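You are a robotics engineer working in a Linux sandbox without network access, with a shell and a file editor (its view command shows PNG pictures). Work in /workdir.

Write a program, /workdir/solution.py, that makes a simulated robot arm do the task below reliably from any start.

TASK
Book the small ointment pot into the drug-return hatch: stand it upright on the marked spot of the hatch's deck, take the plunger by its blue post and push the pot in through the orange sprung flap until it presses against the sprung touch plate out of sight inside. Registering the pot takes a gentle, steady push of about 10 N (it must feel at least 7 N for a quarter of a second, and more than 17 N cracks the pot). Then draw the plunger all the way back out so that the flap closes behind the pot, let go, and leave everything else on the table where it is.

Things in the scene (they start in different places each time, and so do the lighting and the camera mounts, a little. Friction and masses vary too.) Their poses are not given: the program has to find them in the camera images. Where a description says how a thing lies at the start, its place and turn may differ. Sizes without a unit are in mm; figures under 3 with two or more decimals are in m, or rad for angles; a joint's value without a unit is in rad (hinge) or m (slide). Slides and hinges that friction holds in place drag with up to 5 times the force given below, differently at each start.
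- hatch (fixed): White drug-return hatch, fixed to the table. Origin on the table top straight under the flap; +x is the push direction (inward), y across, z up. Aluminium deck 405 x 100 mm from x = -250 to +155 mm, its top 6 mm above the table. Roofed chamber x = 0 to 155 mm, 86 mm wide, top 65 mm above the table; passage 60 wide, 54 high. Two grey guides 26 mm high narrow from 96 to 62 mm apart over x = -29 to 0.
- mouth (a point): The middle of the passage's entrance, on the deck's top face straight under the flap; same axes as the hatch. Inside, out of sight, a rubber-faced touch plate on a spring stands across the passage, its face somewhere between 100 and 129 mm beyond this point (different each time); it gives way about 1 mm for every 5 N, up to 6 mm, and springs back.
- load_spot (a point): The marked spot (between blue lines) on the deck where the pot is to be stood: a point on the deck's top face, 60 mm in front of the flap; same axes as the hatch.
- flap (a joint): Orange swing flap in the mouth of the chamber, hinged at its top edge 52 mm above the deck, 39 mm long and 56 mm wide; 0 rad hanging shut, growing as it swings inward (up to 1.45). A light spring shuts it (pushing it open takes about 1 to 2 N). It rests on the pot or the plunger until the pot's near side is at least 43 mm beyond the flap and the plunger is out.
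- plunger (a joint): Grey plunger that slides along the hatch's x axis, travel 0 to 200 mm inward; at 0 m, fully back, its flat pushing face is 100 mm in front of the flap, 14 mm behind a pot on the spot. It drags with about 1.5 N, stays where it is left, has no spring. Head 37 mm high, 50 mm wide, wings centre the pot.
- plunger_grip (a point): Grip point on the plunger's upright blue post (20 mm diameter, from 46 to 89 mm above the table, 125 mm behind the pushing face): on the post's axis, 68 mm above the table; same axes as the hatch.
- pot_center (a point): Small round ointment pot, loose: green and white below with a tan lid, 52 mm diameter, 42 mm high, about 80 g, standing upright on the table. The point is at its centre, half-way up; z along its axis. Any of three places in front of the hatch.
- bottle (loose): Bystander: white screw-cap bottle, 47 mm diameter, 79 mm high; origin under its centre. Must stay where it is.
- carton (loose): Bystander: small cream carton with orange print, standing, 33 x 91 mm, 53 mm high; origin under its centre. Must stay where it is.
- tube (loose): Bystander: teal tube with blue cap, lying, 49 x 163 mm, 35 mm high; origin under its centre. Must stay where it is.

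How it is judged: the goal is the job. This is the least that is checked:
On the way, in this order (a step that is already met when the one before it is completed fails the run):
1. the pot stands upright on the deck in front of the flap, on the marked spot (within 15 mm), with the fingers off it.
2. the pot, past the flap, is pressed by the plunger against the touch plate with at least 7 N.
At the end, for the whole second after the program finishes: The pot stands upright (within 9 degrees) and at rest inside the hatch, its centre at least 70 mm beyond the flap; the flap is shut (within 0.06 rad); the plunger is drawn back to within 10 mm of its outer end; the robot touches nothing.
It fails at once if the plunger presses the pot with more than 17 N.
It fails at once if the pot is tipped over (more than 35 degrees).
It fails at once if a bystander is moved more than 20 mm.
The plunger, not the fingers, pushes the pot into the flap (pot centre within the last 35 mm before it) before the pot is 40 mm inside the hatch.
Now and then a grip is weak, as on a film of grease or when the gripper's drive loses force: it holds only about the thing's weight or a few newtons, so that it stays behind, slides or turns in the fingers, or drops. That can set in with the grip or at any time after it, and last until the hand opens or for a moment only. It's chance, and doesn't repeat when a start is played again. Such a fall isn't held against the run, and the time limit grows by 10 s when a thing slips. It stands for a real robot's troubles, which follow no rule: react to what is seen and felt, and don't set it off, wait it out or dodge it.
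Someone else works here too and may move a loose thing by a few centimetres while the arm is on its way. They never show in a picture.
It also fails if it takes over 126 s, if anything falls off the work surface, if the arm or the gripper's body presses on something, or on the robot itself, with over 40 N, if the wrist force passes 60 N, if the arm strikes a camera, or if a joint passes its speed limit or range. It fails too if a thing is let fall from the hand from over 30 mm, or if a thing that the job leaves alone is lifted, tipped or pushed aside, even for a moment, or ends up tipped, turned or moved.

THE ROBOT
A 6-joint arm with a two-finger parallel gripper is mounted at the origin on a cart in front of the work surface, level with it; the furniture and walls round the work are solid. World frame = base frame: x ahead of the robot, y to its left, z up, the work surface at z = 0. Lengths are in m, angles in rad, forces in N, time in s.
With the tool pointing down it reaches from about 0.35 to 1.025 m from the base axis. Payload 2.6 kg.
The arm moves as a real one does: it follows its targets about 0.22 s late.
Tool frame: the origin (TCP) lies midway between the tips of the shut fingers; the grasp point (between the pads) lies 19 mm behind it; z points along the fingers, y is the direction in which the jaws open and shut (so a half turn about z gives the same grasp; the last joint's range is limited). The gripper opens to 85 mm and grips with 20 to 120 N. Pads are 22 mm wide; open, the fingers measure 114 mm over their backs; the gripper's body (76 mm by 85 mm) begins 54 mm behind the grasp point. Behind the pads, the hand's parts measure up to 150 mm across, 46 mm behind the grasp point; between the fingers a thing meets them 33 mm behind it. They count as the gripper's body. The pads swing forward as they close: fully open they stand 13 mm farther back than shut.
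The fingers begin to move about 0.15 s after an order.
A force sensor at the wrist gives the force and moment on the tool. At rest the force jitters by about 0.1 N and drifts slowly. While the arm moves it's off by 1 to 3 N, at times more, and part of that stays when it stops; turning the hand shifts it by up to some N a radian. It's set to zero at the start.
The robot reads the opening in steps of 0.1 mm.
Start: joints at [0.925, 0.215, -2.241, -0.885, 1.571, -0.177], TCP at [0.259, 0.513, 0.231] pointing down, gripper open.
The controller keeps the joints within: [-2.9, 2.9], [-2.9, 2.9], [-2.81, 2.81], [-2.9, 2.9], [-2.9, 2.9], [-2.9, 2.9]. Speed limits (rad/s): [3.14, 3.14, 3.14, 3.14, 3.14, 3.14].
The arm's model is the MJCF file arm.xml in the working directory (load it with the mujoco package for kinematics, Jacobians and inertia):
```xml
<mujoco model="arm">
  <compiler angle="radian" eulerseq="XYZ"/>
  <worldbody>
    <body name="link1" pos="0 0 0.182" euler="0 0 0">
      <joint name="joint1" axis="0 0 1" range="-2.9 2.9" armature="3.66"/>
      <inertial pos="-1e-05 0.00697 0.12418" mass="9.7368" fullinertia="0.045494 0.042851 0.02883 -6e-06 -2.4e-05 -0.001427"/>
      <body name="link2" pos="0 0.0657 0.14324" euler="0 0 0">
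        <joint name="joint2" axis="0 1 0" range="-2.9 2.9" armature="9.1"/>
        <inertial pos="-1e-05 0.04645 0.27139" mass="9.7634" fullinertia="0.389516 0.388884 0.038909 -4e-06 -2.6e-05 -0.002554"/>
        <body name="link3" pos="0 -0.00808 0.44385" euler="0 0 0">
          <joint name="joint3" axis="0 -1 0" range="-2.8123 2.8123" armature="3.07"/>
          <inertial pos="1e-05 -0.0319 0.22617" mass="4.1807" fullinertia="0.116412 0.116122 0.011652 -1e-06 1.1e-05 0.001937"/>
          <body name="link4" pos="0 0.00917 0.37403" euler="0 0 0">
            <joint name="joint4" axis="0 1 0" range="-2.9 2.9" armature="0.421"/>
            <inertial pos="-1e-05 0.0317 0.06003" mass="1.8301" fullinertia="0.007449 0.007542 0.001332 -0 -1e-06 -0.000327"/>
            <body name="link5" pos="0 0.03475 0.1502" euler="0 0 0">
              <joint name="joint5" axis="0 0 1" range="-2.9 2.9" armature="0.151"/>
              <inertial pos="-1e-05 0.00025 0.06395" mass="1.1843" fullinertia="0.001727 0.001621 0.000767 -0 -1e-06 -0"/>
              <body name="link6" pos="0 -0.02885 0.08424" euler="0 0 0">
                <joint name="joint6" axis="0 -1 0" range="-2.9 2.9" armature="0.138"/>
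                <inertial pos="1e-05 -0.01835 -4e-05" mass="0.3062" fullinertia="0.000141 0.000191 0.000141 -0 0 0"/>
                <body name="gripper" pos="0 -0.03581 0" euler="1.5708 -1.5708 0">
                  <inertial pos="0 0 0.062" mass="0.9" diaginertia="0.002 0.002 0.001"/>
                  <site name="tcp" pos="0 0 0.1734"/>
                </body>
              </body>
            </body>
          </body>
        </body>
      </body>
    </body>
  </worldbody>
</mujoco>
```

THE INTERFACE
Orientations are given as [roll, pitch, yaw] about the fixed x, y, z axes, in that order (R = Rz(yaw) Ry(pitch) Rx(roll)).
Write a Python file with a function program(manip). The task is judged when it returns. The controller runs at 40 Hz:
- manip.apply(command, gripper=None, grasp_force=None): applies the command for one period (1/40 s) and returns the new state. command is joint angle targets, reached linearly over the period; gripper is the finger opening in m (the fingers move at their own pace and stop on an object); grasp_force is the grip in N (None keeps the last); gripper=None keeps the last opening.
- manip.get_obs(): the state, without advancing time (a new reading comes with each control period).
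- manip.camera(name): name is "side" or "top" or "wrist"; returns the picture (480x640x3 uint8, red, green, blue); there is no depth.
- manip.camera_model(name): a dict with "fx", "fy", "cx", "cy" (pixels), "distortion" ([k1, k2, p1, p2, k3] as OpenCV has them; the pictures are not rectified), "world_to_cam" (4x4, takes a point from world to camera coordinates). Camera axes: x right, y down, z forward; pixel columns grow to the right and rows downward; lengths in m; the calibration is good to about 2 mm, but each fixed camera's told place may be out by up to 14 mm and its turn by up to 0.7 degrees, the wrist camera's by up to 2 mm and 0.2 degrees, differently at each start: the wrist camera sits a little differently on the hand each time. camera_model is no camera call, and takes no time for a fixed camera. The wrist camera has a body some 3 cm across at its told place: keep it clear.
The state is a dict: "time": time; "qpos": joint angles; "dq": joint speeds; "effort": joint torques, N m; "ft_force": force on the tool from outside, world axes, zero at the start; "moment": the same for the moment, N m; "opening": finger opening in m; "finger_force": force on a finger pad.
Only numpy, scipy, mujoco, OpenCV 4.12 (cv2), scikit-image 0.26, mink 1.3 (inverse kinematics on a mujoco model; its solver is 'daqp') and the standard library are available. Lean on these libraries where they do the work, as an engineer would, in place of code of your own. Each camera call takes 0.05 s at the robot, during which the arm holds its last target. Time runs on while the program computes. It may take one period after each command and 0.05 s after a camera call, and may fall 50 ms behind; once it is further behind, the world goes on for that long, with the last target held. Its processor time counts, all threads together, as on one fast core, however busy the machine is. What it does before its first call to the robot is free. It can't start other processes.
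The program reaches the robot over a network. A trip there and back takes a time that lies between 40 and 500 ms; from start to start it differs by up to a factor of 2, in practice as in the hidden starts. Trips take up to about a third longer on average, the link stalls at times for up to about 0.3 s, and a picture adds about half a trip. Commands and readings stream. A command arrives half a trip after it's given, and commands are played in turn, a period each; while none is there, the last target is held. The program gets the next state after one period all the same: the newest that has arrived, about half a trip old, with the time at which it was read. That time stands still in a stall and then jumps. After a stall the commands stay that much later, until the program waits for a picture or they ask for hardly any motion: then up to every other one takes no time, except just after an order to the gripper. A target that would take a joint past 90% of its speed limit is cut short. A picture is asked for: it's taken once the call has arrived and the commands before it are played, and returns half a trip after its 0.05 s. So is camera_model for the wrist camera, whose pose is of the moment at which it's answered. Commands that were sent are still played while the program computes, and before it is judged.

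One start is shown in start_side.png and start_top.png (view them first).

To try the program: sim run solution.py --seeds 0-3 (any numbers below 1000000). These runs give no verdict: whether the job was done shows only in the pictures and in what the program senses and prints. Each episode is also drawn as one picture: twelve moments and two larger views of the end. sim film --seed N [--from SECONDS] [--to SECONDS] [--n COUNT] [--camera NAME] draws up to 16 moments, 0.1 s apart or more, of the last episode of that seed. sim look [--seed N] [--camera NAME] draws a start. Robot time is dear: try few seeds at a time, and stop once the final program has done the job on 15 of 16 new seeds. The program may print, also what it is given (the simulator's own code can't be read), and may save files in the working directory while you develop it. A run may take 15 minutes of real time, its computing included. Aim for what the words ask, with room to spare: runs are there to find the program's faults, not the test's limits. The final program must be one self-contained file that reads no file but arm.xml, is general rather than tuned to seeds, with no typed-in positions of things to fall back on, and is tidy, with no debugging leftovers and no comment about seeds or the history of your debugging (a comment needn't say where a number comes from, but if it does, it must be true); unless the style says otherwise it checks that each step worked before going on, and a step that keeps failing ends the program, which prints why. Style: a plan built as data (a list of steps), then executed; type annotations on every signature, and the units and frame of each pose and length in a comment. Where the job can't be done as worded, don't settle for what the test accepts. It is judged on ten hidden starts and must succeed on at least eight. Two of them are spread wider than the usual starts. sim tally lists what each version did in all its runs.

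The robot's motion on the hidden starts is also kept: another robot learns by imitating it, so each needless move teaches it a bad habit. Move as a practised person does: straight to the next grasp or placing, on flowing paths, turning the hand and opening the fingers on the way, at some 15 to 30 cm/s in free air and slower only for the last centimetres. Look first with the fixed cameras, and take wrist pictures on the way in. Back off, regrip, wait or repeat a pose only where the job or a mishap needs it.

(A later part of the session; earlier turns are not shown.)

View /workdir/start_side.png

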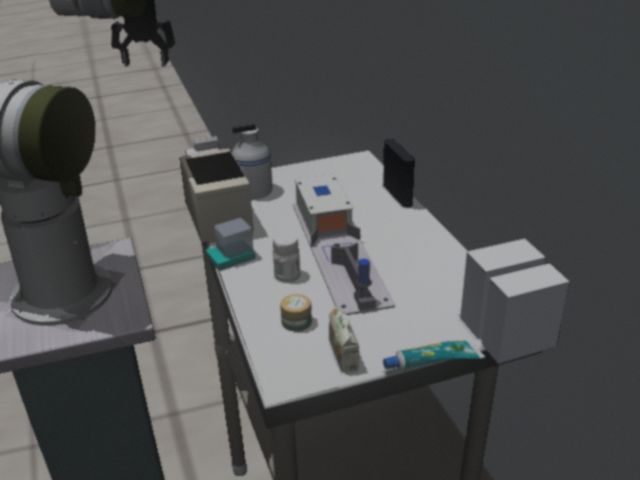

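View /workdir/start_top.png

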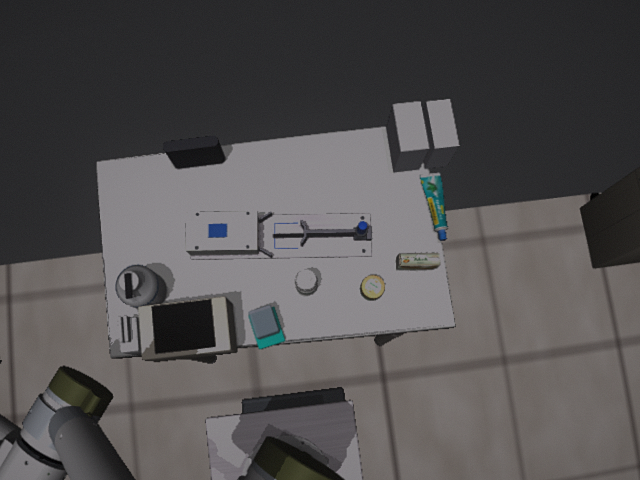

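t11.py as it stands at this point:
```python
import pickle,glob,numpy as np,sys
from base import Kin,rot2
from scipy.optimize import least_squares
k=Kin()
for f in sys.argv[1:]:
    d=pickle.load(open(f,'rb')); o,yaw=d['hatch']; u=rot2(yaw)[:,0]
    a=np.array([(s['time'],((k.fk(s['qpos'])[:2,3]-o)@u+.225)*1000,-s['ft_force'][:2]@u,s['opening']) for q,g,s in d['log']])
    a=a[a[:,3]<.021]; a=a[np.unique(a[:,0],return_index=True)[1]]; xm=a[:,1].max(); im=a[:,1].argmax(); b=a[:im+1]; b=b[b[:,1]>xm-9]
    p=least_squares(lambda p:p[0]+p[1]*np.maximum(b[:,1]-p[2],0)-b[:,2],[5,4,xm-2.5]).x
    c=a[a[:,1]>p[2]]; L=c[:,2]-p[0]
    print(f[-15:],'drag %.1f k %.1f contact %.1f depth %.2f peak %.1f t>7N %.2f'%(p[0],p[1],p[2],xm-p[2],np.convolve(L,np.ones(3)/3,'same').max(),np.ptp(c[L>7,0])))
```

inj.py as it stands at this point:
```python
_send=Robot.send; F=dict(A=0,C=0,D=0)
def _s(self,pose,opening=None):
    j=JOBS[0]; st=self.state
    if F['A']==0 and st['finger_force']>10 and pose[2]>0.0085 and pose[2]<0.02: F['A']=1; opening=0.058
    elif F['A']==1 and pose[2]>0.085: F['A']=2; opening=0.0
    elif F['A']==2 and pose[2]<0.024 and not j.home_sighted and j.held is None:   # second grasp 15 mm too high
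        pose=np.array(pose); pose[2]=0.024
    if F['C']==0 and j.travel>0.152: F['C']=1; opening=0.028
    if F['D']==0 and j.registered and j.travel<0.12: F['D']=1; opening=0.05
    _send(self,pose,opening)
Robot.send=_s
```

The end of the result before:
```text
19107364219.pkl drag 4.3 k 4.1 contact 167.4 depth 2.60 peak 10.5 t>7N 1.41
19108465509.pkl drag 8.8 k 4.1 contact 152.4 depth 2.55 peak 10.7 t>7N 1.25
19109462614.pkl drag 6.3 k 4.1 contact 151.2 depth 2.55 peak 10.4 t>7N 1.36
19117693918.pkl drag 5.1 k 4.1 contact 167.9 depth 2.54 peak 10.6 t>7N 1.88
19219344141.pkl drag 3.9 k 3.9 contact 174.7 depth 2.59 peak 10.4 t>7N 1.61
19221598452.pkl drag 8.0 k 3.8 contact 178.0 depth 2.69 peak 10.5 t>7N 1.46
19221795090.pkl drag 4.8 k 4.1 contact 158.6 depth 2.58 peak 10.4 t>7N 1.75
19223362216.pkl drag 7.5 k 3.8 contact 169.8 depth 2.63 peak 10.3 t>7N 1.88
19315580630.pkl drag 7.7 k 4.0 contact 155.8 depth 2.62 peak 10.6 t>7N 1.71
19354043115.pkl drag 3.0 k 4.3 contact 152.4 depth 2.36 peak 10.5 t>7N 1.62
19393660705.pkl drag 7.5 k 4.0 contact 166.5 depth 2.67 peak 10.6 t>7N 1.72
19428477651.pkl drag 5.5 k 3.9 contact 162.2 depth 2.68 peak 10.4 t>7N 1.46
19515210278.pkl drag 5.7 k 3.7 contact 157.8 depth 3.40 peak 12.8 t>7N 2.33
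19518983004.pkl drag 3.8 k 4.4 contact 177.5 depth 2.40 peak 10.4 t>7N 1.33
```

```bash
cd /workdir; sed -n 1,135p solution.py; sed -n '/^class Job/,$p' solution.py; awk 'length>120{print FILENAME": "FNR": "length}' solution.py; python -m pyflakes solution.py 2>&1 | head
```

```text
"""Book the ointment pot into the drug-return hatch.

Units are m, rad, N and s unless a comment says otherwise.
World frame: the robot's base, z up from the table top.
Hatch frame: origin on the table under the flap, x inward, z up.
Tool frame: origin at the TCP, z along the fingers, y along the jaws' travel.
A hand pose is [x, y, z, yaw] in the world: the TCP's place, fingers pointing down, and the
heading of the tool's x axis (the side that carries the wrist camera).
"""
from __future__ import annotations

from dataclasses import dataclass
from typing import Any, Callable

import cv2
import mink
import mujoco
import numpy as np
from numpy.typing import ArrayLike
from scipy import ndimage, optimize
from scipy.spatial.transform import Rotation

Array = np.ndarray
Leg = tuple[Array, float]  # hand pose to reach (world; m, rad) and the speed on the way (m/s)

# The hatch (m, hatch frame).
DECK_Z = 0.006
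DECK_BOX = (-0.250, 0.155, 0.050)        # x from, x to, half width
SPOT_X = -0.060
MARK_FRONT, MARK_SIDE = 0.026, 0.029     # from the spot to the blue lines ahead of it and beside it
LABEL_X, ROOF_Z = 0.085, 0.065           # centre of the blue label on the roof
POST_X = -0.225                          # the post's axis with the plunger fully back
POST_RADIUS, POST_Z = 0.010, (0.052, 0.089)   # the blue part that shows above its collar
PLATE_TRAVEL = (0.148, 0.177)            # range of plunger travel at which the pot meets the plate
FLAP_HALF, FLAP_Z = 0.028, (0.019, 0.058)
HATCH_PARTS = (                          # x from, x to, half width, height
    (0.0, 0.155, 0.043, 0.065),          # chamber
    (-0.029, 0.0, 0.052, 0.032),         # guides
    (-0.106, -0.088, 0.027, 0.043),      # plunger's head
    (-0.240, -0.106, 0.008, 0.043),      # plunger's rod
    (-0.237, -0.213, 0.012, 0.089))      # post

# The loose things (m; heights above what they stand on).
POT_WIDTH = 0.051                        # as the fingers read it
LID_RADIUS, LID_Z = 0.025, (0.029, 0.042)
BOTTLE_RADIUS, BOTTLE_HEIGHT = 0.0235, 0.079
LOW_HEIGHT, TALL_HEIGHT = 0.055, 0.140   # allowed for coloured things, and for black-topped equipment
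SPOT_TOLERANCE = 0.011

# Heights of the TCP (m, world).
POT_GRASP_Z = 0.008                      # above what the pot stands on
POST_GRASP_Z = 0.054
HOVER_Z = 0.115                          # fingers and a held pot pass over the hatch and the bystanders
POT_LOOK_Z = 0.102                       # as late a look as clears the bottle and the post
POST_LOOK_Z = 0.135                      # over the post, the wrist camera sees the spot too
STEP_BACK = 0.06                         # higher again after a look that failed

# The hand. The fingers are ordered only just inside the pot, so that they would not ram it if it dropped.
# The post is held with one pad behind it and one ahead, so pushing needs no friction, and is only
# pinched, so that it slides on the pads sideways before the arm can load the plunger's guide.
OPEN_FOR_POT, SHUT_ON_POT, OPEN_OFF_POT = 0.070, 0.049, 0.062   # m
OPEN_FOR_POST, SHUT_ON_POST = 0.034, 0.01965                    # m
GRIP = 20.0                              # N
JAWS_ALONG = -np.pi / 2                  # rad, from the hatch's heading
CAMERA_XY = (0.070, -0.020)              # m from the TCP, seen from above with the hand at yaw 0

# Motion.
DT = 1 / 40                              # s, control period
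FAST, NEAR, PUSH, SLOW, CREEP = 0.27, 0.17, 0.12, 0.06, 0.011   # m/s
TURN_RATE = 1.5                          # rad/s
BLEND = 16                               # periods over which starts, stops and corners are rounded
ARM_LAG, SETTLE = 0.22, 0.42             # s: the arm's delay, and the time it takes to come to rest
MIN_REACH = 0.37                         # m from the base axis, kept while travelling

# Forces.
PRESS_AIM, PRESS_ENOUGH = 10.8, 9.2      # N on the plate, that is, over and above the plunger's drag
PRESS_TIME = 0.3                         # s, as seen; the link's delay makes the real press longer
STIFFNESS = 2400.0                       # N per m of target: an overestimate for arm and plate in series
GIVE_RATE, GIVE_LIMIT = 6e-5, 0.003      # m/s per N, and m: the hand yields to side loads from the post
BUMP = 9.0                               # N that mean a touch

MAX_FAILURES = 4                         # of any one step


class StepFailed(Exception):
    """A step did not have its effect; the message says why."""


# ---------------------------------------------------------------------------- geometry

def rot2(angle: float) -> Array:
    """Planar rotation by an angle in rad."""
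    return np.array([[np.cos(angle), -np.sin(angle)], [np.sin(angle), np.cos(angle)]])


@dataclass(frozen=True)
class Frame:
    """A frame on the table top."""
    origin: Array  # m, world xy
    yaw: float     # rad, world heading of its x axis

    def to_world(self, xy: ArrayLike) -> Array:
        """World xy of points given in this frame (m)."""
        return self.origin + np.asarray(xy) @ rot2(self.yaw).T

    def to_local(self, xy: ArrayLike) -> Array:
        """This frame's xy of points given in the world (m)."""
        return (np.asarray(xy) - self.origin) @ rot2(self.yaw)

    def pose(self, x: float, y: float, z: float, turn: float = 0.0) -> Array:
        """Hand pose at a point of this frame (m); unturned (rad), the jaws are across the frame's x axis."""
        return np.array([*self.to_world([x, y]), z, self.yaw + turn])

    def pinned(self, x: float, world_xy: Array) -> Frame:
        """This frame, shifted so that the point x (m) on its axis lies at world_xy (m)."""
        return Frame(world_xy - rot2(self.yaw) @ [x, 0.0], self.yaw)


# ---------------------------------------------------------------------------- vision

class View:
    """A picture with its calibration, and colour maps that depend little on the lighting."""

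    def __init__(self, image: Array, model: dict[str, Any]) -> None:
        self.matrix = np.array([[model["fx"], 0, model["cx"]], [0, model["fy"], model["cy"]], [0, 0, 1]])
        self.distortion = np.asarray(model["distortion"], float)
        self.world_to_cam = np.asarray(model["world_to_cam"], float)
        self.eye = np.linalg.inv(self.world_to_cam)[:3, 3]  # m, world
        logs = cv2.log(cv2.GaussianBlur(image.astype(np.float32), (0, 0), 0.7) + 12.0)
        sample = logs[::8, ::8].reshape(-1, 3)
        level = sample.sum(axis=1)
        white = np.median(sample[level >= np.percentile(level, 75)], axis=0)
        red, green, blue = (plane - w for plane, w in zip(cv2.split(logs), white))
        self.light = (red + green + blue) / 3
        self.blue = blue - np.maximum(red, green)
class Job:
    """What is known of the scene, and the actions that the plan is made of."""

    hatch: Frame       # from the top picture, then refined by wrist pictures
    pot: Array         # m, world xyz: centre of the pot's foot
    obstacles: Array   # m, world: rows of x, y, height round the pot
    grasp_yaw: float   # rad, world
    view: View         # the latest wrist picture

    def __init__(self, robot: Robot) -> None:
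        self.robot = robot
        self.pot_sighted = False               # by the wrist camera
        self.held: Array | None = None         # m, hatch axes: the held pot's foot from the TCP, if seen
        self.travel = 0.0                      # m: how far in the plunger is
        self.home_sighted = False              # the post was located with the plunger fully back
        self.registered = False
        self.step_back = 0.0                   # m: extra height for the next look
        self.free_force = np.zeros(3)          # N, world: the wrist's reading with nothing touched
        self.give = np.zeros(2)                # m, hatch y and z: how far the hand has yielded to the post

    # -- senses

    def force(self) -> Array:
        """The outside force on the hand (N), along the hatch's axes."""
        force = self.robot.state["ft_force"] - self.free_force
        return np.append(force[:2] @ rot2(self.hatch.yaw), force[2])

    def bumped(self) -> bool:
        return self.force()[2] > BUMP

    def look(self) -> None:
        self.view = self.robot.wrist_view()
        self.free_force = self.robot.state["ft_force"]

    def sight(self, locate: Callable[[], Array]) -> Array:
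        """Run a detector; if it fails, the next look is from higher up."""
        try:
            found = locate()
        except StepFailed:
            self.step_back += STEP_BACK
            raise
        self.step_back = 0.0
        return found

    def rise(self, z: float) -> list[Leg]:
        """A leg straight up to height z (m), if the hand is lower."""
        pose = self.robot.target
        return [(np.array([pose[0], pose[1], z, pose[3]]), NEAR)] if pose[2] < z else []

    # -- the pot

    def survey(self) -> None:
        view = self.robot.fixed_view("top")
        self.hatch = find_hatch(view)
        pot = find_lid(view, self.hatch.to_world([POST_X / 2, 0.1]), 0.38, 0.0)
        self.pot = np.append(pot, 0.0)
        self.obstacles = np.vstack([find_coloured_things(view, pot, 0.25), find_equipment(view, pot, 0.25),
                                    find_bottle(view, pot, 0.25, self.hatch), hatch_points(self.hatch)])
        self.grasp_yaw = choose_yaw(pot, self.obstacles, self.hatch.yaw, 0.022)

    def reach_for_pot(self) -> None:
        """Go to hover over the pot, keeping the height until it is near."""
        legs = self.rise(POT_LOOK_Z)
        start = legs[0][0] if legs else self.robot.target
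        hover = np.array([*self.pot[:2], POT_LOOK_Z + self.step_back, self.grasp_yaw])
        poses = np.linspace(start, hover, 31)[1:]
        to_go = np.linalg.norm(poses[:, :2] - hover[:2], axis=1)
        poses[:, 2] = np.maximum(poses[:, 2], hover[2] + (start[2] - hover[2]) * np.sqrt(np.minimum(to_go / 0.16, 1)))
        radii = np.linalg.norm(poses[:, :2], axis=1, keepdims=True)
        poses[:, :2] *= np.maximum(min(MIN_REACH, radii[-1, 0]) / radii, 1)
        self.robot.glide(legs + [(pose, FAST) for pose in poses], OPEN_FOR_POT)

    def sight_pot(self) -> None:
        self.look()
        reach = 0.10 + self.step_back

        def locate() -> Array:
            lid = find_lid(self.view, self.pot[:2], reach, 0.0)
            return locate_pot(self.view, lid, 0.01, DECK_Z if on_deck(self.hatch, lid) else 0.0)

        seen = self.sight(locate)
        if not self.pot_sighted:
            # The pot's shift from the top picture is that camera's error, which shifts everything,
            # or someone's doing, which shifts only the pot: allow for both.
            self.obstacles = np.vstack([self.obstacles, self.obstacles + [*(seen - self.pot)[:2], 0]])
        self.pot, self.pot_sighted = seen, True
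        obstacles = np.vstack([self.obstacles, find_coloured_things(self.view, seen[:2], 0.11)])
        self.grasp_yaw = choose_yaw(seen[:2], obstacles, self.grasp_yaw, 0.010)

    def grasp_pot(self) -> None:
        at, z = Frame(self.pot[:2], self.grasp_yaw), self.pot[2] + POT_GRASP_Z
        legs = [(at.pose(0, 0, BOTTLE_HEIGHT + 0.008), NEAR), (at.pose(0, 0, z + 0.015), NEAR), (at.pose(0, 0, z), SLOW)]
        if self.robot.glide(legs, until=self.bumped):
            self.robot.relax()
            raise StepFailed("a finger landed on something")
        self.robot.close_on(POT_WIDTH, SHUT_ON_POT, GRIP / 2)

    def pot_lost(self) -> bool:
        """Whether the fingers have closed on nothing; while they have not, notes where the pot is."""
        if self.robot.state["opening"] < SHUT_ON_POT + 0.0005:
            return True
        self.pot[:2] = self.robot.pose()[:2]
        return False

    def carry_pot(self) -> None:
        """Go to hover a little short of the spot, where the pot hides least of the blue lines."""
        hover = self.hatch.pose(SPOT_X - 0.008, 0, HOVER_Z + self.step_back)
        if not self.robot.glide(self.rise(HOVER_Z) + [(hover, FAST)], until=self.pot_lost):
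            self.look()
        if self.pot_lost():
            self.grasp_yaw = self.robot.target[3]
            raise StepFailed("the pot slipped out of the fingers")

    def sight_spot(self) -> None:
        """Locate the spot, and see how the pot sits in the hand."""
        spot, tcp = self.sight(lambda: locate_spot(self.view, self.hatch)), self.robot.pose()
        try:
            foot = locate_pot(self.view, tcp[:2], 0.02, tcp[2] - POT_GRASP_Z, free_height=True)
        except StepFailed:
            self.hatch, self.held = self.hatch.pinned(SPOT_X, spot), None
            return
        self.held = np.append((foot - tcp[:3])[:2] @ rot2(self.hatch.yaw), foot[2] - tcp[2])
        # The jaws centre the pot, so its seeming offset along them is the camera's own.
        error = np.clip(self.held[1], -0.003, 0.003)
        self.robot.tool_to_cam[:3, 3] -= self.robot.tool_to_cam[:3, 1] * error
        self.hatch = self.hatch.pinned(SPOT_X, spot - rot2(self.hatch.yaw) @ [0, error])

    def set_pot_down(self) -> None:
        lowest = DECK_Z + POT_GRASP_Z + 0.001
        if self.held is None:  # it has shifted too far to be measured: feel for the deck
            x, z, run_in, speed = SPOT_X, lowest, 0.035, CREEP
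        else:
            x, z, run_in, speed = SPOT_X - self.held[0], max(lowest, DECK_Z - self.held[2] + 0.001), 0.015, SLOW
        legs = [(self.hatch.pose(x, 0, z + 0.07), NEAR), (self.hatch.pose(x, 0, z + run_in), NEAR),
                (self.hatch.pose(x, 0, z), speed)]

        def stop() -> bool:
            return self.bumped() or self.pot_lost()

        if self.robot.glide(legs, until=stop) or self.robot.hold(0.15, until=stop):
            self.robot.relax()
        self.robot.release(OPEN_OFF_POT)

    def check_pot_placed(self) -> None:
        if self.home_sighted:
            return
        self.grasp_yaw = self.hatch.yaw
        spot = self.hatch.to_world([SPOT_X, 0])
        self.pot = np.append(spot, DECK_Z)
        self.pot = locate_pot(self.view, spot, 0.05, DECK_Z)
        miss = np.linalg.norm(self.pot[:2] - spot)
        if miss > SPOT_TOLERANCE:
            raise StepFailed(f"the pot stands {miss * 1000:.0f} mm from the spot")

    # -- the plunger

    def post_pose(self, travel: float, z: float, y: float = 0.0) -> Array:
        """Hand pose at the post for a plunger travel; all in m, hatch frame."""
        return self.hatch.pose(POST_X + travel, y, z, JAWS_ALONG)

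    def hand_travel(self) -> float:
        """The travel (m) at which the post would lie midway between the pads."""
        return self.hatch.to_local(self.robot.pose()[:2])[0] - POST_X

    def reach_for_post(self) -> None:
        clear = 0.075 if self.robot.target[2] < 0.05 else HOVER_Z  # m: off the pot, or off the post
        self.robot.glide(self.rise(clear) + [(self.post_pose(self.travel, POST_LOOK_Z + self.step_back), FAST)])
        self.look()

    def sight_post(self) -> None:
        post = self.sight(lambda: locate_post(self.view, self.hatch, POST_X + self.travel))
        if self.home_sighted:
            self.travel = self.hatch.to_local(post)[0] - POST_X
        self.hatch, self.home_sighted = self.hatch.pinned(POST_X + self.travel, post), True

    def grip_post(self) -> None:
        legs = [(self.post_pose(self.travel, 0.105), NEAR), (self.post_pose(self.travel, POST_GRASP_Z + 0.01), NEAR),
                (self.post_pose(self.travel, POST_GRASP_Z), SLOW)]
        self.give = np.zeros(2)
        if self.robot.glide(legs, OPEN_FOR_POST, until=self.bumped):
            self.robot.relax()
            raise StepFailed("a finger landed on the post")
        try:
            self.robot.close_on(2 * POST_RADIUS, SHUT_ON_POST, 1.0)
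        except StepFailed:
            self.let_go()
            raise

    def slide(self, travel: float) -> None:
        """Order a travel (m) for one period, yielding to side loads, and check the grip."""
        side = self.force()[1:]
        self.give = np.clip(self.give + GIVE_RATE * DT * (side - np.clip(side, -2, 2)), -GIVE_LIMIT, GIVE_LIMIT)
        self.robot.send(self.post_pose(travel, POST_GRASP_Z + self.give[1], self.give[0]))
        self.travel = self.hand_travel()
        slack = self.robot.state["opening"] - 2 * POST_RADIUS
        if slack > 0.003:
            self.robot.relax()
            self.robot.hold(self.robot.delay() + SETTLE)
            self.travel = self.hand_travel()
            self.let_go()
            raise StepFailed("the post forced the fingers apart")

    def stroke(self, travel: float) -> list[float]:
        """One travel (m) a period, from the present target to the given one."""
        poses = self.robot.path([(self.post_pose(travel, POST_GRASP_Z), PUSH)])
        return list(self.hatch.to_local(poses[:, :2])[:, 0] - POST_X)

    def press(self) -> None:
        """Push briskly to just short of where the plate can be, then feel the way in.

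        Readings come late, so each order is reckoned from the order whose effect is being read, plus
        only as much as would bring the load to the aim if the plate were met right there."""
        if self.registered:
            return
        free_to = PLATE_TRAVEL[0] - 0.003
        if self.travel > free_to - 0.02:  # after a fresh grip far in: the gauge needs free sliding first
            for order in self.stroke(free_to - 0.035):
                self.slide(order)
            self.robot.hold(self.robot.delay())
            self.travel = self.hand_travel()
        orders = self.stroke(free_to - 0.002)
        brisk, gauge = len(orders), LoadGauge(free_to)
        epoch, pressed_at = -np.inf, None  # s, robot's clock: reading at tick 0, and first reading with enough load
        for tick in range(round(20 / DT)):
            now = self.robot.state["time"]
            epoch = max(epoch, now - tick * DT)
            load = gauge.update(self.travel, -self.force()[0])
            pressed_at = (pressed_at or now) if load > PRESS_ENOUGH and tick > brisk else None
            if pressed_at and now - pressed_at >= PRESS_TIME:
                self.registered = True
                print(f"Pot registered: {load:.1f} N on the plate at {self.travel * 1000:.0f} mm of travel.")
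                return
            if self.travel > PLATE_TRAVEL[1] + 0.009:
                break
            if tick >= brisk:
                felt = orders[int(np.clip((now - epoch - self.robot.delay()) / DT, 0, tick - 1))]
                wanted = max(felt, free_to - 0.003) + (PRESS_AIM - load) / STIFFNESS
                orders.append(orders[-1] + np.clip(wanted - orders[-1], -2 * CREEP * DT, CREEP * DT))
            self.slide(orders[tick])
        self.let_go()
        raise StepFailed("the touch plate was not felt")

    def withdraw(self) -> None:
        """Draw the plunger to its outer stop. The arm trails its target under the drag, so the
        target creeps on until the hand is read to be there."""
        orders = self.stroke(0.0)
        orders.extend(np.arange(0.0, -0.02, -CREEP / 2 * DT))
        for order in orders:
            self.slide(order)
            if self.travel < 0.003:
                break
        self.robot.hold(self.robot.delay(), until=lambda: self.hand_travel() < 0.001)
        self.travel = self.hand_travel()

    def let_go(self) -> None:
        self.robot.relax()
        self.robot.release(max(OPEN_FOR_POST, min(self.robot.state["opening"] + 0.006, 0.085)))

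    def check_plunger_back(self) -> None:
        self.robot.glide(self.rise(HOVER_Z))
        self.look()
        self.sight_post()
        if self.travel > 0.005:
            raise StepFailed(f"the plunger is still {self.travel * 1000:.0f} mm in")

    def check_flap_shut(self) -> None:
        if not flap_is_shut(self.robot.fixed_view("side"), self.hatch):
            raise StepFailed("the flap is not seen to be shut")


# ---------------------------------------------------------------------------- the plan

@dataclass(frozen=True)
class Step:
    """One entry of the plan."""
    name: str
    action: Callable[[Job], None]
    resume_at: str  # name of the step to go on from if this one fails


PLAN = [
    Step("survey", Job.survey, "survey"),
    Step("reach for pot", Job.reach_for_pot, "reach for pot"),
    Step("sight pot", Job.sight_pot, "reach for pot"),
    Step("grasp pot", Job.grasp_pot, "reach for pot"),
    Step("carry pot", Job.carry_pot, "reach for pot"),
    Step("sight spot", Job.sight_spot, "carry pot"),
    Step("set pot down", Job.set_pot_down, "set pot down"),
    Step("reach for post", Job.reach_for_post, "reach for post"),
    Step("check pot placed", Job.check_pot_placed, "reach for pot"),
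    Step("sight post", Job.sight_post, "reach for post"),
    Step("grip post", Job.grip_post, "reach for post"),
    Step("press", Job.press, "reach for post"),
    Step("withdraw", Job.withdraw, "reach for post"),
    Step("let go", Job.let_go, "let go"),
    Step("check plunger back", Job.check_plunger_back, "reach for post"),
    Step("check flap shut", Job.check_flap_shut, "check flap shut"),
]


def execute(plan: list[Step], job: Job) -> None:
    """Run the steps in turn; after a failure go back as the plan says, unless it keeps failing."""
    names = [step.name for step in plan]
    failures = dict.fromkeys(names, 0)
    index = 0
    while index < len(plan):
        step = plan[index]
        try:
            step.action(job)
            index += 1
        except StepFailed as reason:
            failures[step.name] += 1
            if failures[step.name] >= MAX_FAILURES:
                print(f"Giving up: '{step.name}' failed {MAX_FAILURES} times, last because {reason}.")
                return
            print(f"'{step.name}' failed at {job.robot.state['time']:.1f} s: {reason}. Resuming at '{step.resume_at}'.")
            index = names.index(step.resume_at)
    print("Done: the pot is booked in, the plunger is back and the flap is shut.")


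def program(manip: Any) -> None:
    execute(PLAN, Job(Robot(manip)))
solution.py: 598: 121
```

```bash
cd /workdir; python - <<'E'
s=open('/workdir/solution.py').read()
def rep(a,b):
    global s
    assert s.count(a)==1,(a,s.count(a)); s=s.replace(a,b)
rep('''        slack = self.robot.state["opening"] - 2 * POST_RADIUS
        if slack > 0.003:
            self.robot.relax()
''','''        if self.robot.state["opening"] > 2 * POST_RADIUS + 0.003:
            self.robot.send(self.robot.target, OPEN_FOR_POST)  # lest the fingers snap shut and shove the pot
''')
rep('''        legs = [(at.pose(0, 0, BOTTLE_HEIGHT + 0.008), NEAR), (at.pose(0, 0, z + 0.015), NEAR), (at.pose(0, 0, z), SLOW)]
''','''        legs = [(at.pose(0, 0, BOTTLE_HEIGHT + 0.008), NEAR), (at.pose(0, 0, z + 0.015), NEAR),
                (at.pose(0, 0, z), SLOW)]
''')
rep("    def survey(self) -> None:\n",'    def survey(self) -> None:\n        """Find the hatch, the pot and what stands round it, roughly, with the top camera."""\n')
rep("    def sight_pot(self) -> None:\n",'    def sight_pot(self) -> None:\n        """Locate the pot with the wrist camera, and turn the grasp if it no longer has room."""\n')
rep("    def set_pot_down(self) -> None:\n",'    def set_pot_down(self) -> None:\n        """Lower the pot onto the spot, allowing for how it sits in the hand, and open the fingers."""\n')
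rep("    def check_pot_placed(self) -> None:\n",'    def check_pot_placed(self) -> None:\n        """Before the plunger is first touched, see that the pot stands on the spot."""\n')
rep("    def sight_post(self) -> None:\n",'    def sight_post(self) -> None:\n        """The first sighting fixes the hatch\'s place; later ones tell how far in the plunger is."""\n')
rep("        self.held = np.append((foot","        self.held = np.append((foot")
rep("        spot, tcp = self.sight(lambda: locate_spot(self.view, self.hatch)), self.robot.pose()\n","        spot = self.sight(lambda: locate_spot(self.view, self.hatch))  # m, world xy\n        tcp = self.robot.pose()\n")
rep("        lowest = DECK_Z + POT_GRASP_Z + 0.001\n","        lowest = DECK_Z + POT_GRASP_Z + 0.001  # m, world z of the TCP\n")
rep("        free_to = PLATE_TRAVEL[0] - 0.003\n","        free_to = PLATE_TRAVEL[0] - 0.003  # m of travel\n")
rep("        reach = 0.10 + self.step_back\n","        reach = 0.10 + self.step_back  # m round where the pot was last known to be\n")
open('/workdir/solution.py','w').write(s)
E
sed -i "s/F\['A'\]=2; opening=0.0/F['A']=2; opening=0.049/" inj.py
cat solution.py rec.py inj.py > devi.py; sim run devi.py --seeds 102 | tee out.txt; python t11.py $(grep -o 'data/run.*' out.txt)
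```

```text
seed 102: ran (53.93 s, 0.07 s of it while the program computed)
  peaks (forces smoothed over 0.04 s; joint_speed as a share of its limit): {'wrist_N': 22.42, 'joint_speed': 0.39}; upsets: ['pot was moved 26 mm at 3.9 s']
  printed:
      0.2 survey (array([ 0.474, -0.141,  0.   ]), np.float64(1.51), Frame(origin=array([0.5942, 0.0796]), yaw=np.float64(1.5141882661233546)))
      4.0 sight pot (array([ 0.4372, -0.1398,  0.    ]), np.float64(1.51))
    'carry pot' failed at 8.4 s: the pot slipped out of the fingers. Resuming at 'reach for pot'.
      9.3 sight pot (array([ 0.438 , -0.1406,  0.    ]), np.float64(1.51))
      14.9 sight spot [ 0.0002 -0.0008 -0.0256]
      19.6 check pot placed [-0.0641 -0.0022]
      19.6 grip post (np.float64(0.0001624694320035147), 0.718333333333334)
    'press' failed at 27.7 s: the post forced the fingers apart. Resuming at 'reach for post'.
      29.6 check pot placed [-0.063  -0.0023]
      29.6 grip post (np.float64(0.1563729954991951), 0.7023866666666672)
    Pot registered: 10.4 N on the plate at 172 mm of travel.
    'withdraw' failed at 44.1 s: the post forced the fingers apart. Resuming at 'reach for post'.
      46.0 check pot placed [-0.063  -0.0017]
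      46.0 grip post (np.float64(0.005859499157737508), 0.718333333333334)
      47.7 withdraw 0.0009378908255026353
      49.9 check plunger back 0.0003326431105531713
    Done: the pot is booked in, the plunger is back and the flap is shut.
    data/run_19709373699.pkl
seed 102 drawn, picture: /workdir/pics/film_32_102.png
1 run
19709373699.pkl drag 3.9 k 4.1 contact 169.0 depth 2.56 peak 10.6 t>7N 1.85
```

```bash
cd /workdir; sim run solution.py --seeds 1000-1003; sim run solution.py --seeds 1004-1007
```

```text
seed 1000: ran (28.6 s, 0.09 s of it while the program computed)
  peaks (forces smoothed over 0.04 s; joint_speed as a share of its limit): {'wrist_N': 24.41, 'joint_speed': 0.4}; upsets: ['pot was moved 30 mm at 3.3 s']
  printed:
    Pot registered: 9.8 N on the plate at 166 mm of travel.
    Done: the pot is booked in, the plunger is back and the flap is shut.
seed 1001: ran (27.32 s, 0.08 s of it while the program computed)
  peaks (forces smoothed over 0.04 s; joint_speed as a share of its limit): {'wrist_N': 21.85, 'joint_speed': 0.41}; upsets: ['pot was moved 31 mm at 3.8 s']
  printed:
    Pot registered: 10.2 N on the plate at 154 mm of travel.
    Done: the pot is booked in, the plunger is back and the flap is shut.
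seed 1002: ran (26.87 s, 0.07 s of it while the program computed)
  peaks (forces smoothed over 0.04 s; joint_speed as a share of its limit): {'wrist_N': 17.79, 'joint_speed': 0.41}
  printed:
    Pot registered: 9.9 N on the plate at 162 mm of travel.
    Done: the pot is booked in, the plunger is back and the flap is shut.
seed 1003: ran (31.09 s, 0.09 s of it while the program computed)
  peaks (forces smoothed over 0.04 s; joint_speed as a share of its limit): {'wrist_N': 16.54, 'joint_speed': 0.4}; upsets: ['pot was moved 34 mm at 4.2 s']
  printed:
    Pot registered: 9.7 N on the plate at 173 mm of travel.
    Done: the pot is booked in, the plunger is back and the flap is shut.
seed 1000 drawn, picture: /workdir/pics/film_36_1000.png
seed 1001 drawn, picture: /workdir/pics/film_36_1001.png
seed 1002 drawn, picture: /workdir/pics/film_36_1002.png
seed 1003 drawn, picture: /workdir/pics/film_36_1003.png
4 run
seed 1004: ran (30.25 s, 0.08 s of it while the program computed)
  peaks (forces smoothed over 0.04 s; joint_speed as a share of its limit): {'wrist_N': 19.19, 'joint_speed': 0.4}; upsets: ['pot was moved 32 mm at 3.4 s']
  printed:
    Pot registered: 9.8 N on the plate at 170 mm of travel.
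    Done: the pot is booked in, the plunger is back and the flap is shut.
seed 1005: ran (29.97 s, 0.07 s of it while the program computed)
  peaks (forces smoothed over 0.04 s; joint_speed as a share of its limit): {'wrist_N': 27.6, 'joint_speed': 0.39}
  printed:
    Pot registered: 9.8 N on the plate at 176 mm of travel.
    Done: the pot is booked in, the plunger is back and the flap is shut.
seed 1006: ran (33.17 s, 0.09 s of it while the program computed)
  peaks (forces smoothed over 0.04 s; joint_speed as a share of its limit): {'wrist_N': 25.71, 'joint_speed': 0.38}; upsets: ['pot was moved 27 mm at 4.3 s']
  printed:
    Pot registered: 9.7 N on the plate at 177 mm of travel.
    Done: the pot is booked in, the plunger is back and the flap is shut.
seed 1007: ran (31.42 s, 0.08 s of it while the program computed)
  peaks (forces smoothed over 0.04 s; joint_speed as a share of its limit): {'wrist_N': 20.25, 'joint_speed': 0.4}; upsets: ['pot was moved 19 mm at 3.7 s']
  printed:
    Pot registered: 9.5 N on the plate at 169 mm of travel.
    Done: the pot is booked in, the plunger is back and the flap is shut.
seed 1004 drawn, picture: /workdir/pics/film_40_1004.png
seed 1005 drawn, picture: /workdir/pics/film_40_1005.png
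seed 1006 drawn, picture: /workdir/pics/film_40_1006.png
seed 1007 drawn, picture: /workdir/pics/film_40_1007.png
4 run
```

```bash
cd /workdir; sim film --seed 1000 --n 2 --camera side | tee out.txt; python -c "
import cv2,re;print(cv2.imread(re.findall(r'/workdir\S+png',open('out.txt').read())[0]).shape)"; cp $(grep -o '/workdir.*png' out.txt) m2.png
```

View /workdir/m2.png

```bash
cd /workdir; sim run solution.py --seeds 1008-1011; sim run solution.py --seeds 1012-1015
```

```text
picture: /workdir/pics/part_0_1000.png
(450, 1200, 3)
```

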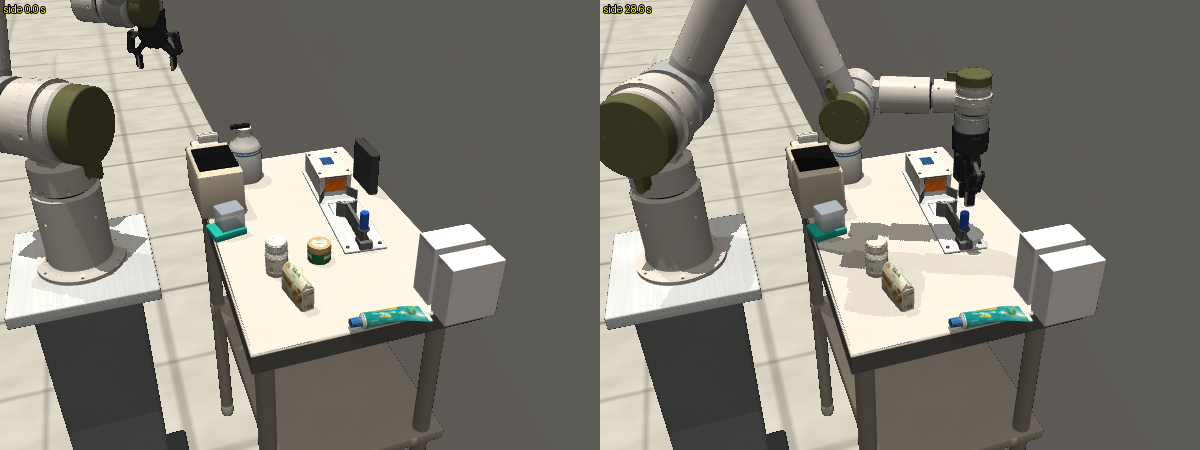

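```text
seed 1008: ran (32.07 s, 0.1 s of it while the program computed)
  peaks (forces smoothed over 0.04 s; joint_speed as a share of its limit): {'wrist_N': 21.44, 'joint_speed': 0.41}; upsets: ['pot was moved 19 mm at 4.5 s']
  printed:
    Pot registered: 9.7 N on the plate at 180 mm of travel.
    Done: the pot is booked in, the plunger is back and the flap is shut.
seed 1009: ran (30.12 s, 0.16 s of it while the program computed)
  peaks (forces smoothed over 0.04 s; joint_speed as a share of its limit): {'wrist_N': 24.03, 'joint_speed': 0.4}; upsets: ['pot was moved 32 mm at 4.0 s']
  printed:
    Pot registered: 9.9 N on the plate at 175 mm of travel.
    Done: the pot is booked in, the plunger is back and the flap is shut.
seed 1010: ran (30.92 s, 0.08 s of it while the program computed)
  peaks (forces smoothed over 0.04 s; joint_speed as a share of its limit): {'wrist_N': 27.2, 'joint_speed': 0.41}
  printed:
    Pot registered: 10.3 N on the plate at 178 mm of travel.
    Done: the pot is booked in, the plunger is back and the flap is shut.
seed 1011: ran (30.57 s, 0.1 s of it while the program computed)
  peaks (forces smoothed over 0.04 s; joint_speed as a share of its limit): {'wrist_N': 25.39, 'joint_speed': 0.4}; upsets: ['pot was moved 32 mm at 4.1 s']
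  printed:
    Pot registered: 9.8 N on the plate at 156 mm of travel.
    Done: the pot is booked in, the plunger is back and the flap is shut.
seed 1008 drawn, picture: /workdir/pics/film_44_1008.png
seed 1009 drawn, picture: /workdir/pics/film_44_1009.png
seed 1010 drawn, picture: /workdir/pics/film_44_1010.png
seed 1011 drawn, picture: /workdir/pics/film_44_1011.png
4 run
seed 1012: ran (31.36 s, 0.07 s of it while the program computed)
  peaks (forces smoothed over 0.04 s; joint_speed as a share of its limit): {'wrist_N': 22.52, 'joint_speed': 0.4}
  printed:
    Pot registered: 9.9 N on the plate at 166 mm of travel.
    Done: the pot is booked in, the plunger is back and the flap is shut.
seed 1013: ran (30.54 s, 0.09 s of it while the program computed)
  peaks (forces smoothed over 0.04 s; joint_speed as a share of its limit): {'wrist_N': 24.54, 'joint_speed': 0.4}; upsets: ['pot was moved 30 mm at 3.3 s']
  printed:
    Pot registered: 10.0 N on the plate at 173 mm of travel.
    Done: the pot is booked in, the plunger is back and the flap is shut.
seed 1014: ran (29.03 s, 0.08 s of it while the program computed)
  peaks (forces smoothed over 0.04 s; joint_speed as a share of its limit): {'wrist_N': 18.86, 'joint_speed': 0.41}
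  printed:
    Pot registered: 9.8 N on the plate at 166 mm of travel.
    Done: the pot is booked in, the plunger is back and the flap is shut.
seed 1015: ran (27.67 s, 0.09 s of it while the program computed)
  peaks (forces smoothed over 0.04 s; joint_speed as a share of its limit): {'wrist_N': 20.58, 'joint_speed': 0.39}; upsets: ['pot was moved 29 mm at 3.5 s']
  printed:
    Pot registered: 9.6 N on the plate at 152 mm of travel.
    Done: the pot is booked in, the plunger is back and the flap is shut.
seed 1012 drawn, picture: /workdir/pics/film_48_1012.png
seed 1013 drawn, picture: /workdir/pics/film_48_1013.png
seed 1014 drawn, picture: /workdir/pics/film_48_1014.png
seed 1015 drawn, picture: /workdir/pics/film_48_1015.png
4 run
```

```bash
cd /workdir; for s in $(seq 1000 1015); do cp $(sim film --seed $s --n 2 --camera side | grep -o '/workdir.*png') data/fl_$s.png; done; python - <<'E'
import cv2,numpy as np
o=[]
for s in range(1000,1016):
    im=cv2.imread(f'data/fl_{s}.png'); a,b=[cv2.resize(cv2.cvtColor(x[130:380,190:470],cv2.COLOR_BGR2GRAY),None,fx=1.7,fy=1.7,interpolation=cv2.INTER_CUBIC) for x in(im[:,:600],im[:,600:])]
    o.append(cv2.putText(np.dstack([b,b,a]).copy(),str(s),(380,20),0,.7,(0,255,255),2))
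cv2.imwrite('m.png',np.vstack([np.hstack(o[i:i+4]) for i in range(0,16,4)]))
E
sim tally | tail -20
```

View /workdir/m.png

```text
version 1, cap.py: 8 runs, on seeds 0-7; peak wrist force 0 N, highest fall 0 mm, largest shift of a thing to be left alone 0 mm
version 2, ex.py: 3 runs, on seeds 0-2; peak wrist force 2 N, highest fall 0 mm, largest shift of a thing to be left alone 0 mm
version 3, dev.py: 3 runs, on seeds 0-2; peak wrist force 60 N, highest fall 0 mm, largest shift of a thing to be left alone 0 mm
version 4, dev.py: 3 runs, on seeds 0-2; peak wrist force 37 N, highest fall 0 mm, largest shift of a thing to be left alone 0 mm
version 5, dev.py: 4 runs, on seeds 2-5; peak wrist force 40 N, highest fall 0 mm, largest shift of a thing to be left alone 0 mm
version 6, dev.py: 4 runs, on seeds 6-9; peak wrist force 26 N, highest fall 0 mm, largest shift of a thing to be left alone 0 mm
version 7, dev.py: 4 runs, on seeds 17,54,67,81; peak wrist force 19 N, highest fall 0 mm, largest shift of a thing to be left alone 0 mm
version 8, devi.py: 2 runs, on seeds 100-101; peak wrist force 22 N, highest fall 0 mm, largest shift of a thing to be left alone 0 mm
version 9, devi.py: 1 runs, on seeds 102; peak wrist force 22 N, highest fall 0 mm, largest shift of a thing to be left alone 0 mm
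version 10, solution.py as it stands: 16 runs, on seeds 1000-1015; peak wrist force 28 N, highest fall 0 mm, largest shift of a thing to be left alone 0 mm
```

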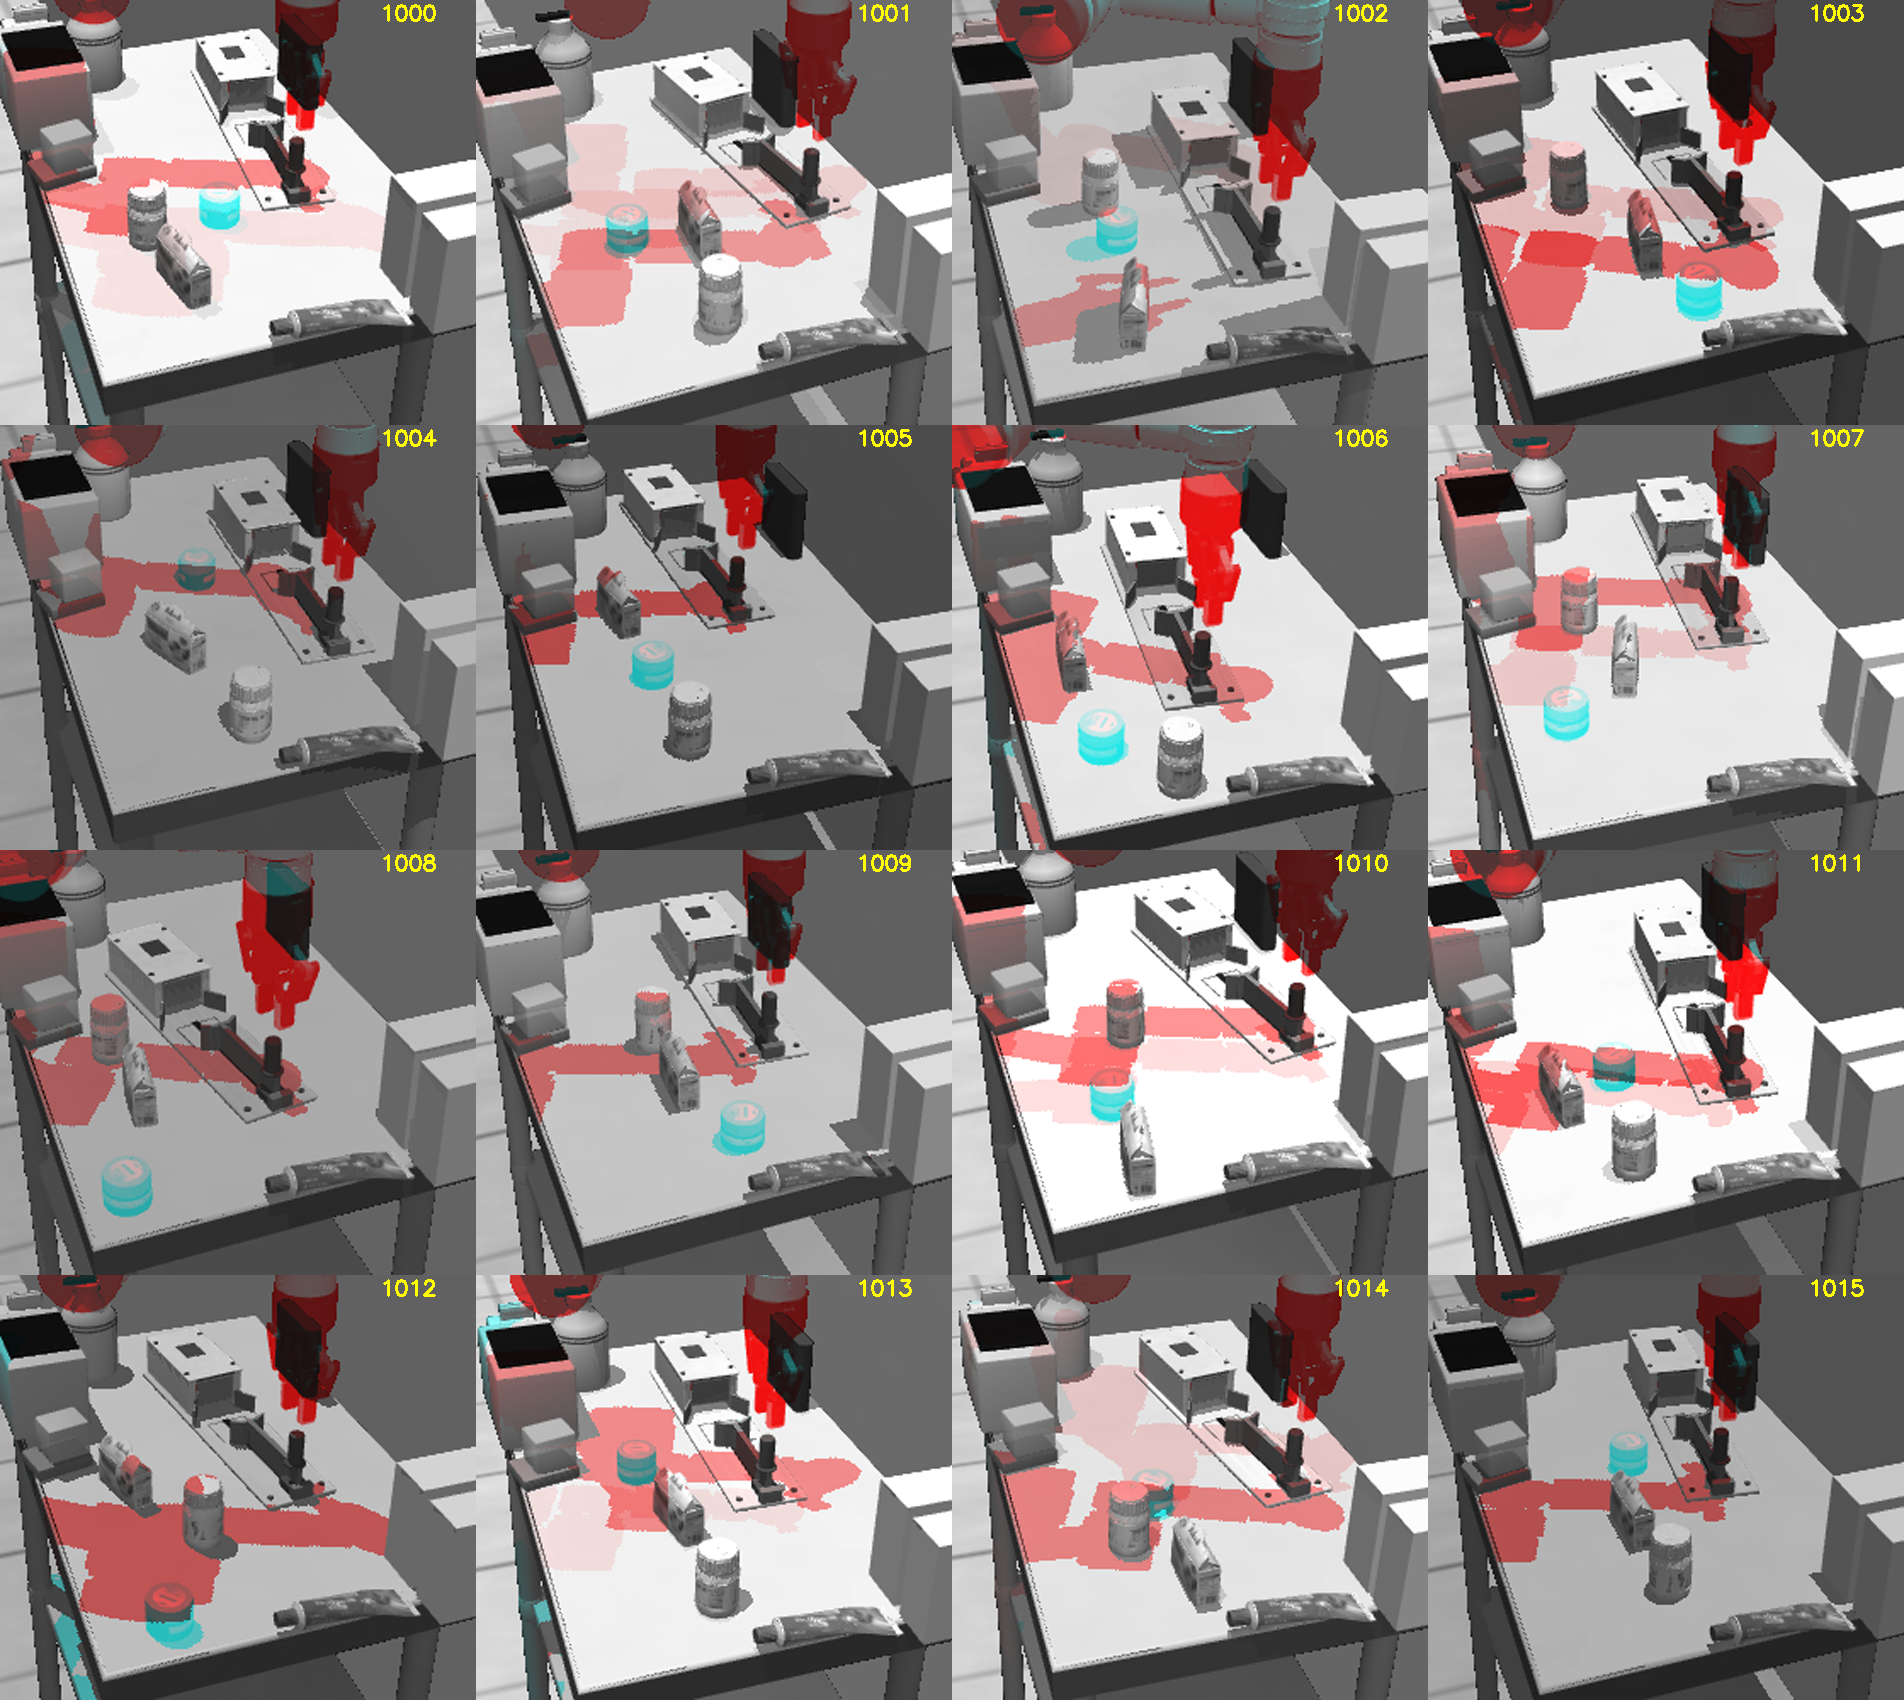

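```bash
cd /workdir; mkdir -p /tmp/dev && mv base.py cap.py dev.py devi.py ex.py inj.py mont.py part1.py part1.py.new part2.py rec.py t[0-9]*.py tr.py m.png m2.png out.txt data looks /tmp/dev/; rm -rf __pycache__; ls; sim tally | tail -1
```

```text
arm.xml
pics
solution.py
start_side.png
start_top.png
version 10, solution.py as it stands: 16 runs, on seeds 1000-1015; peak wrist force 28 N, highest fall 0 mm, largest shift of a thing to be left alone 0 mm
```

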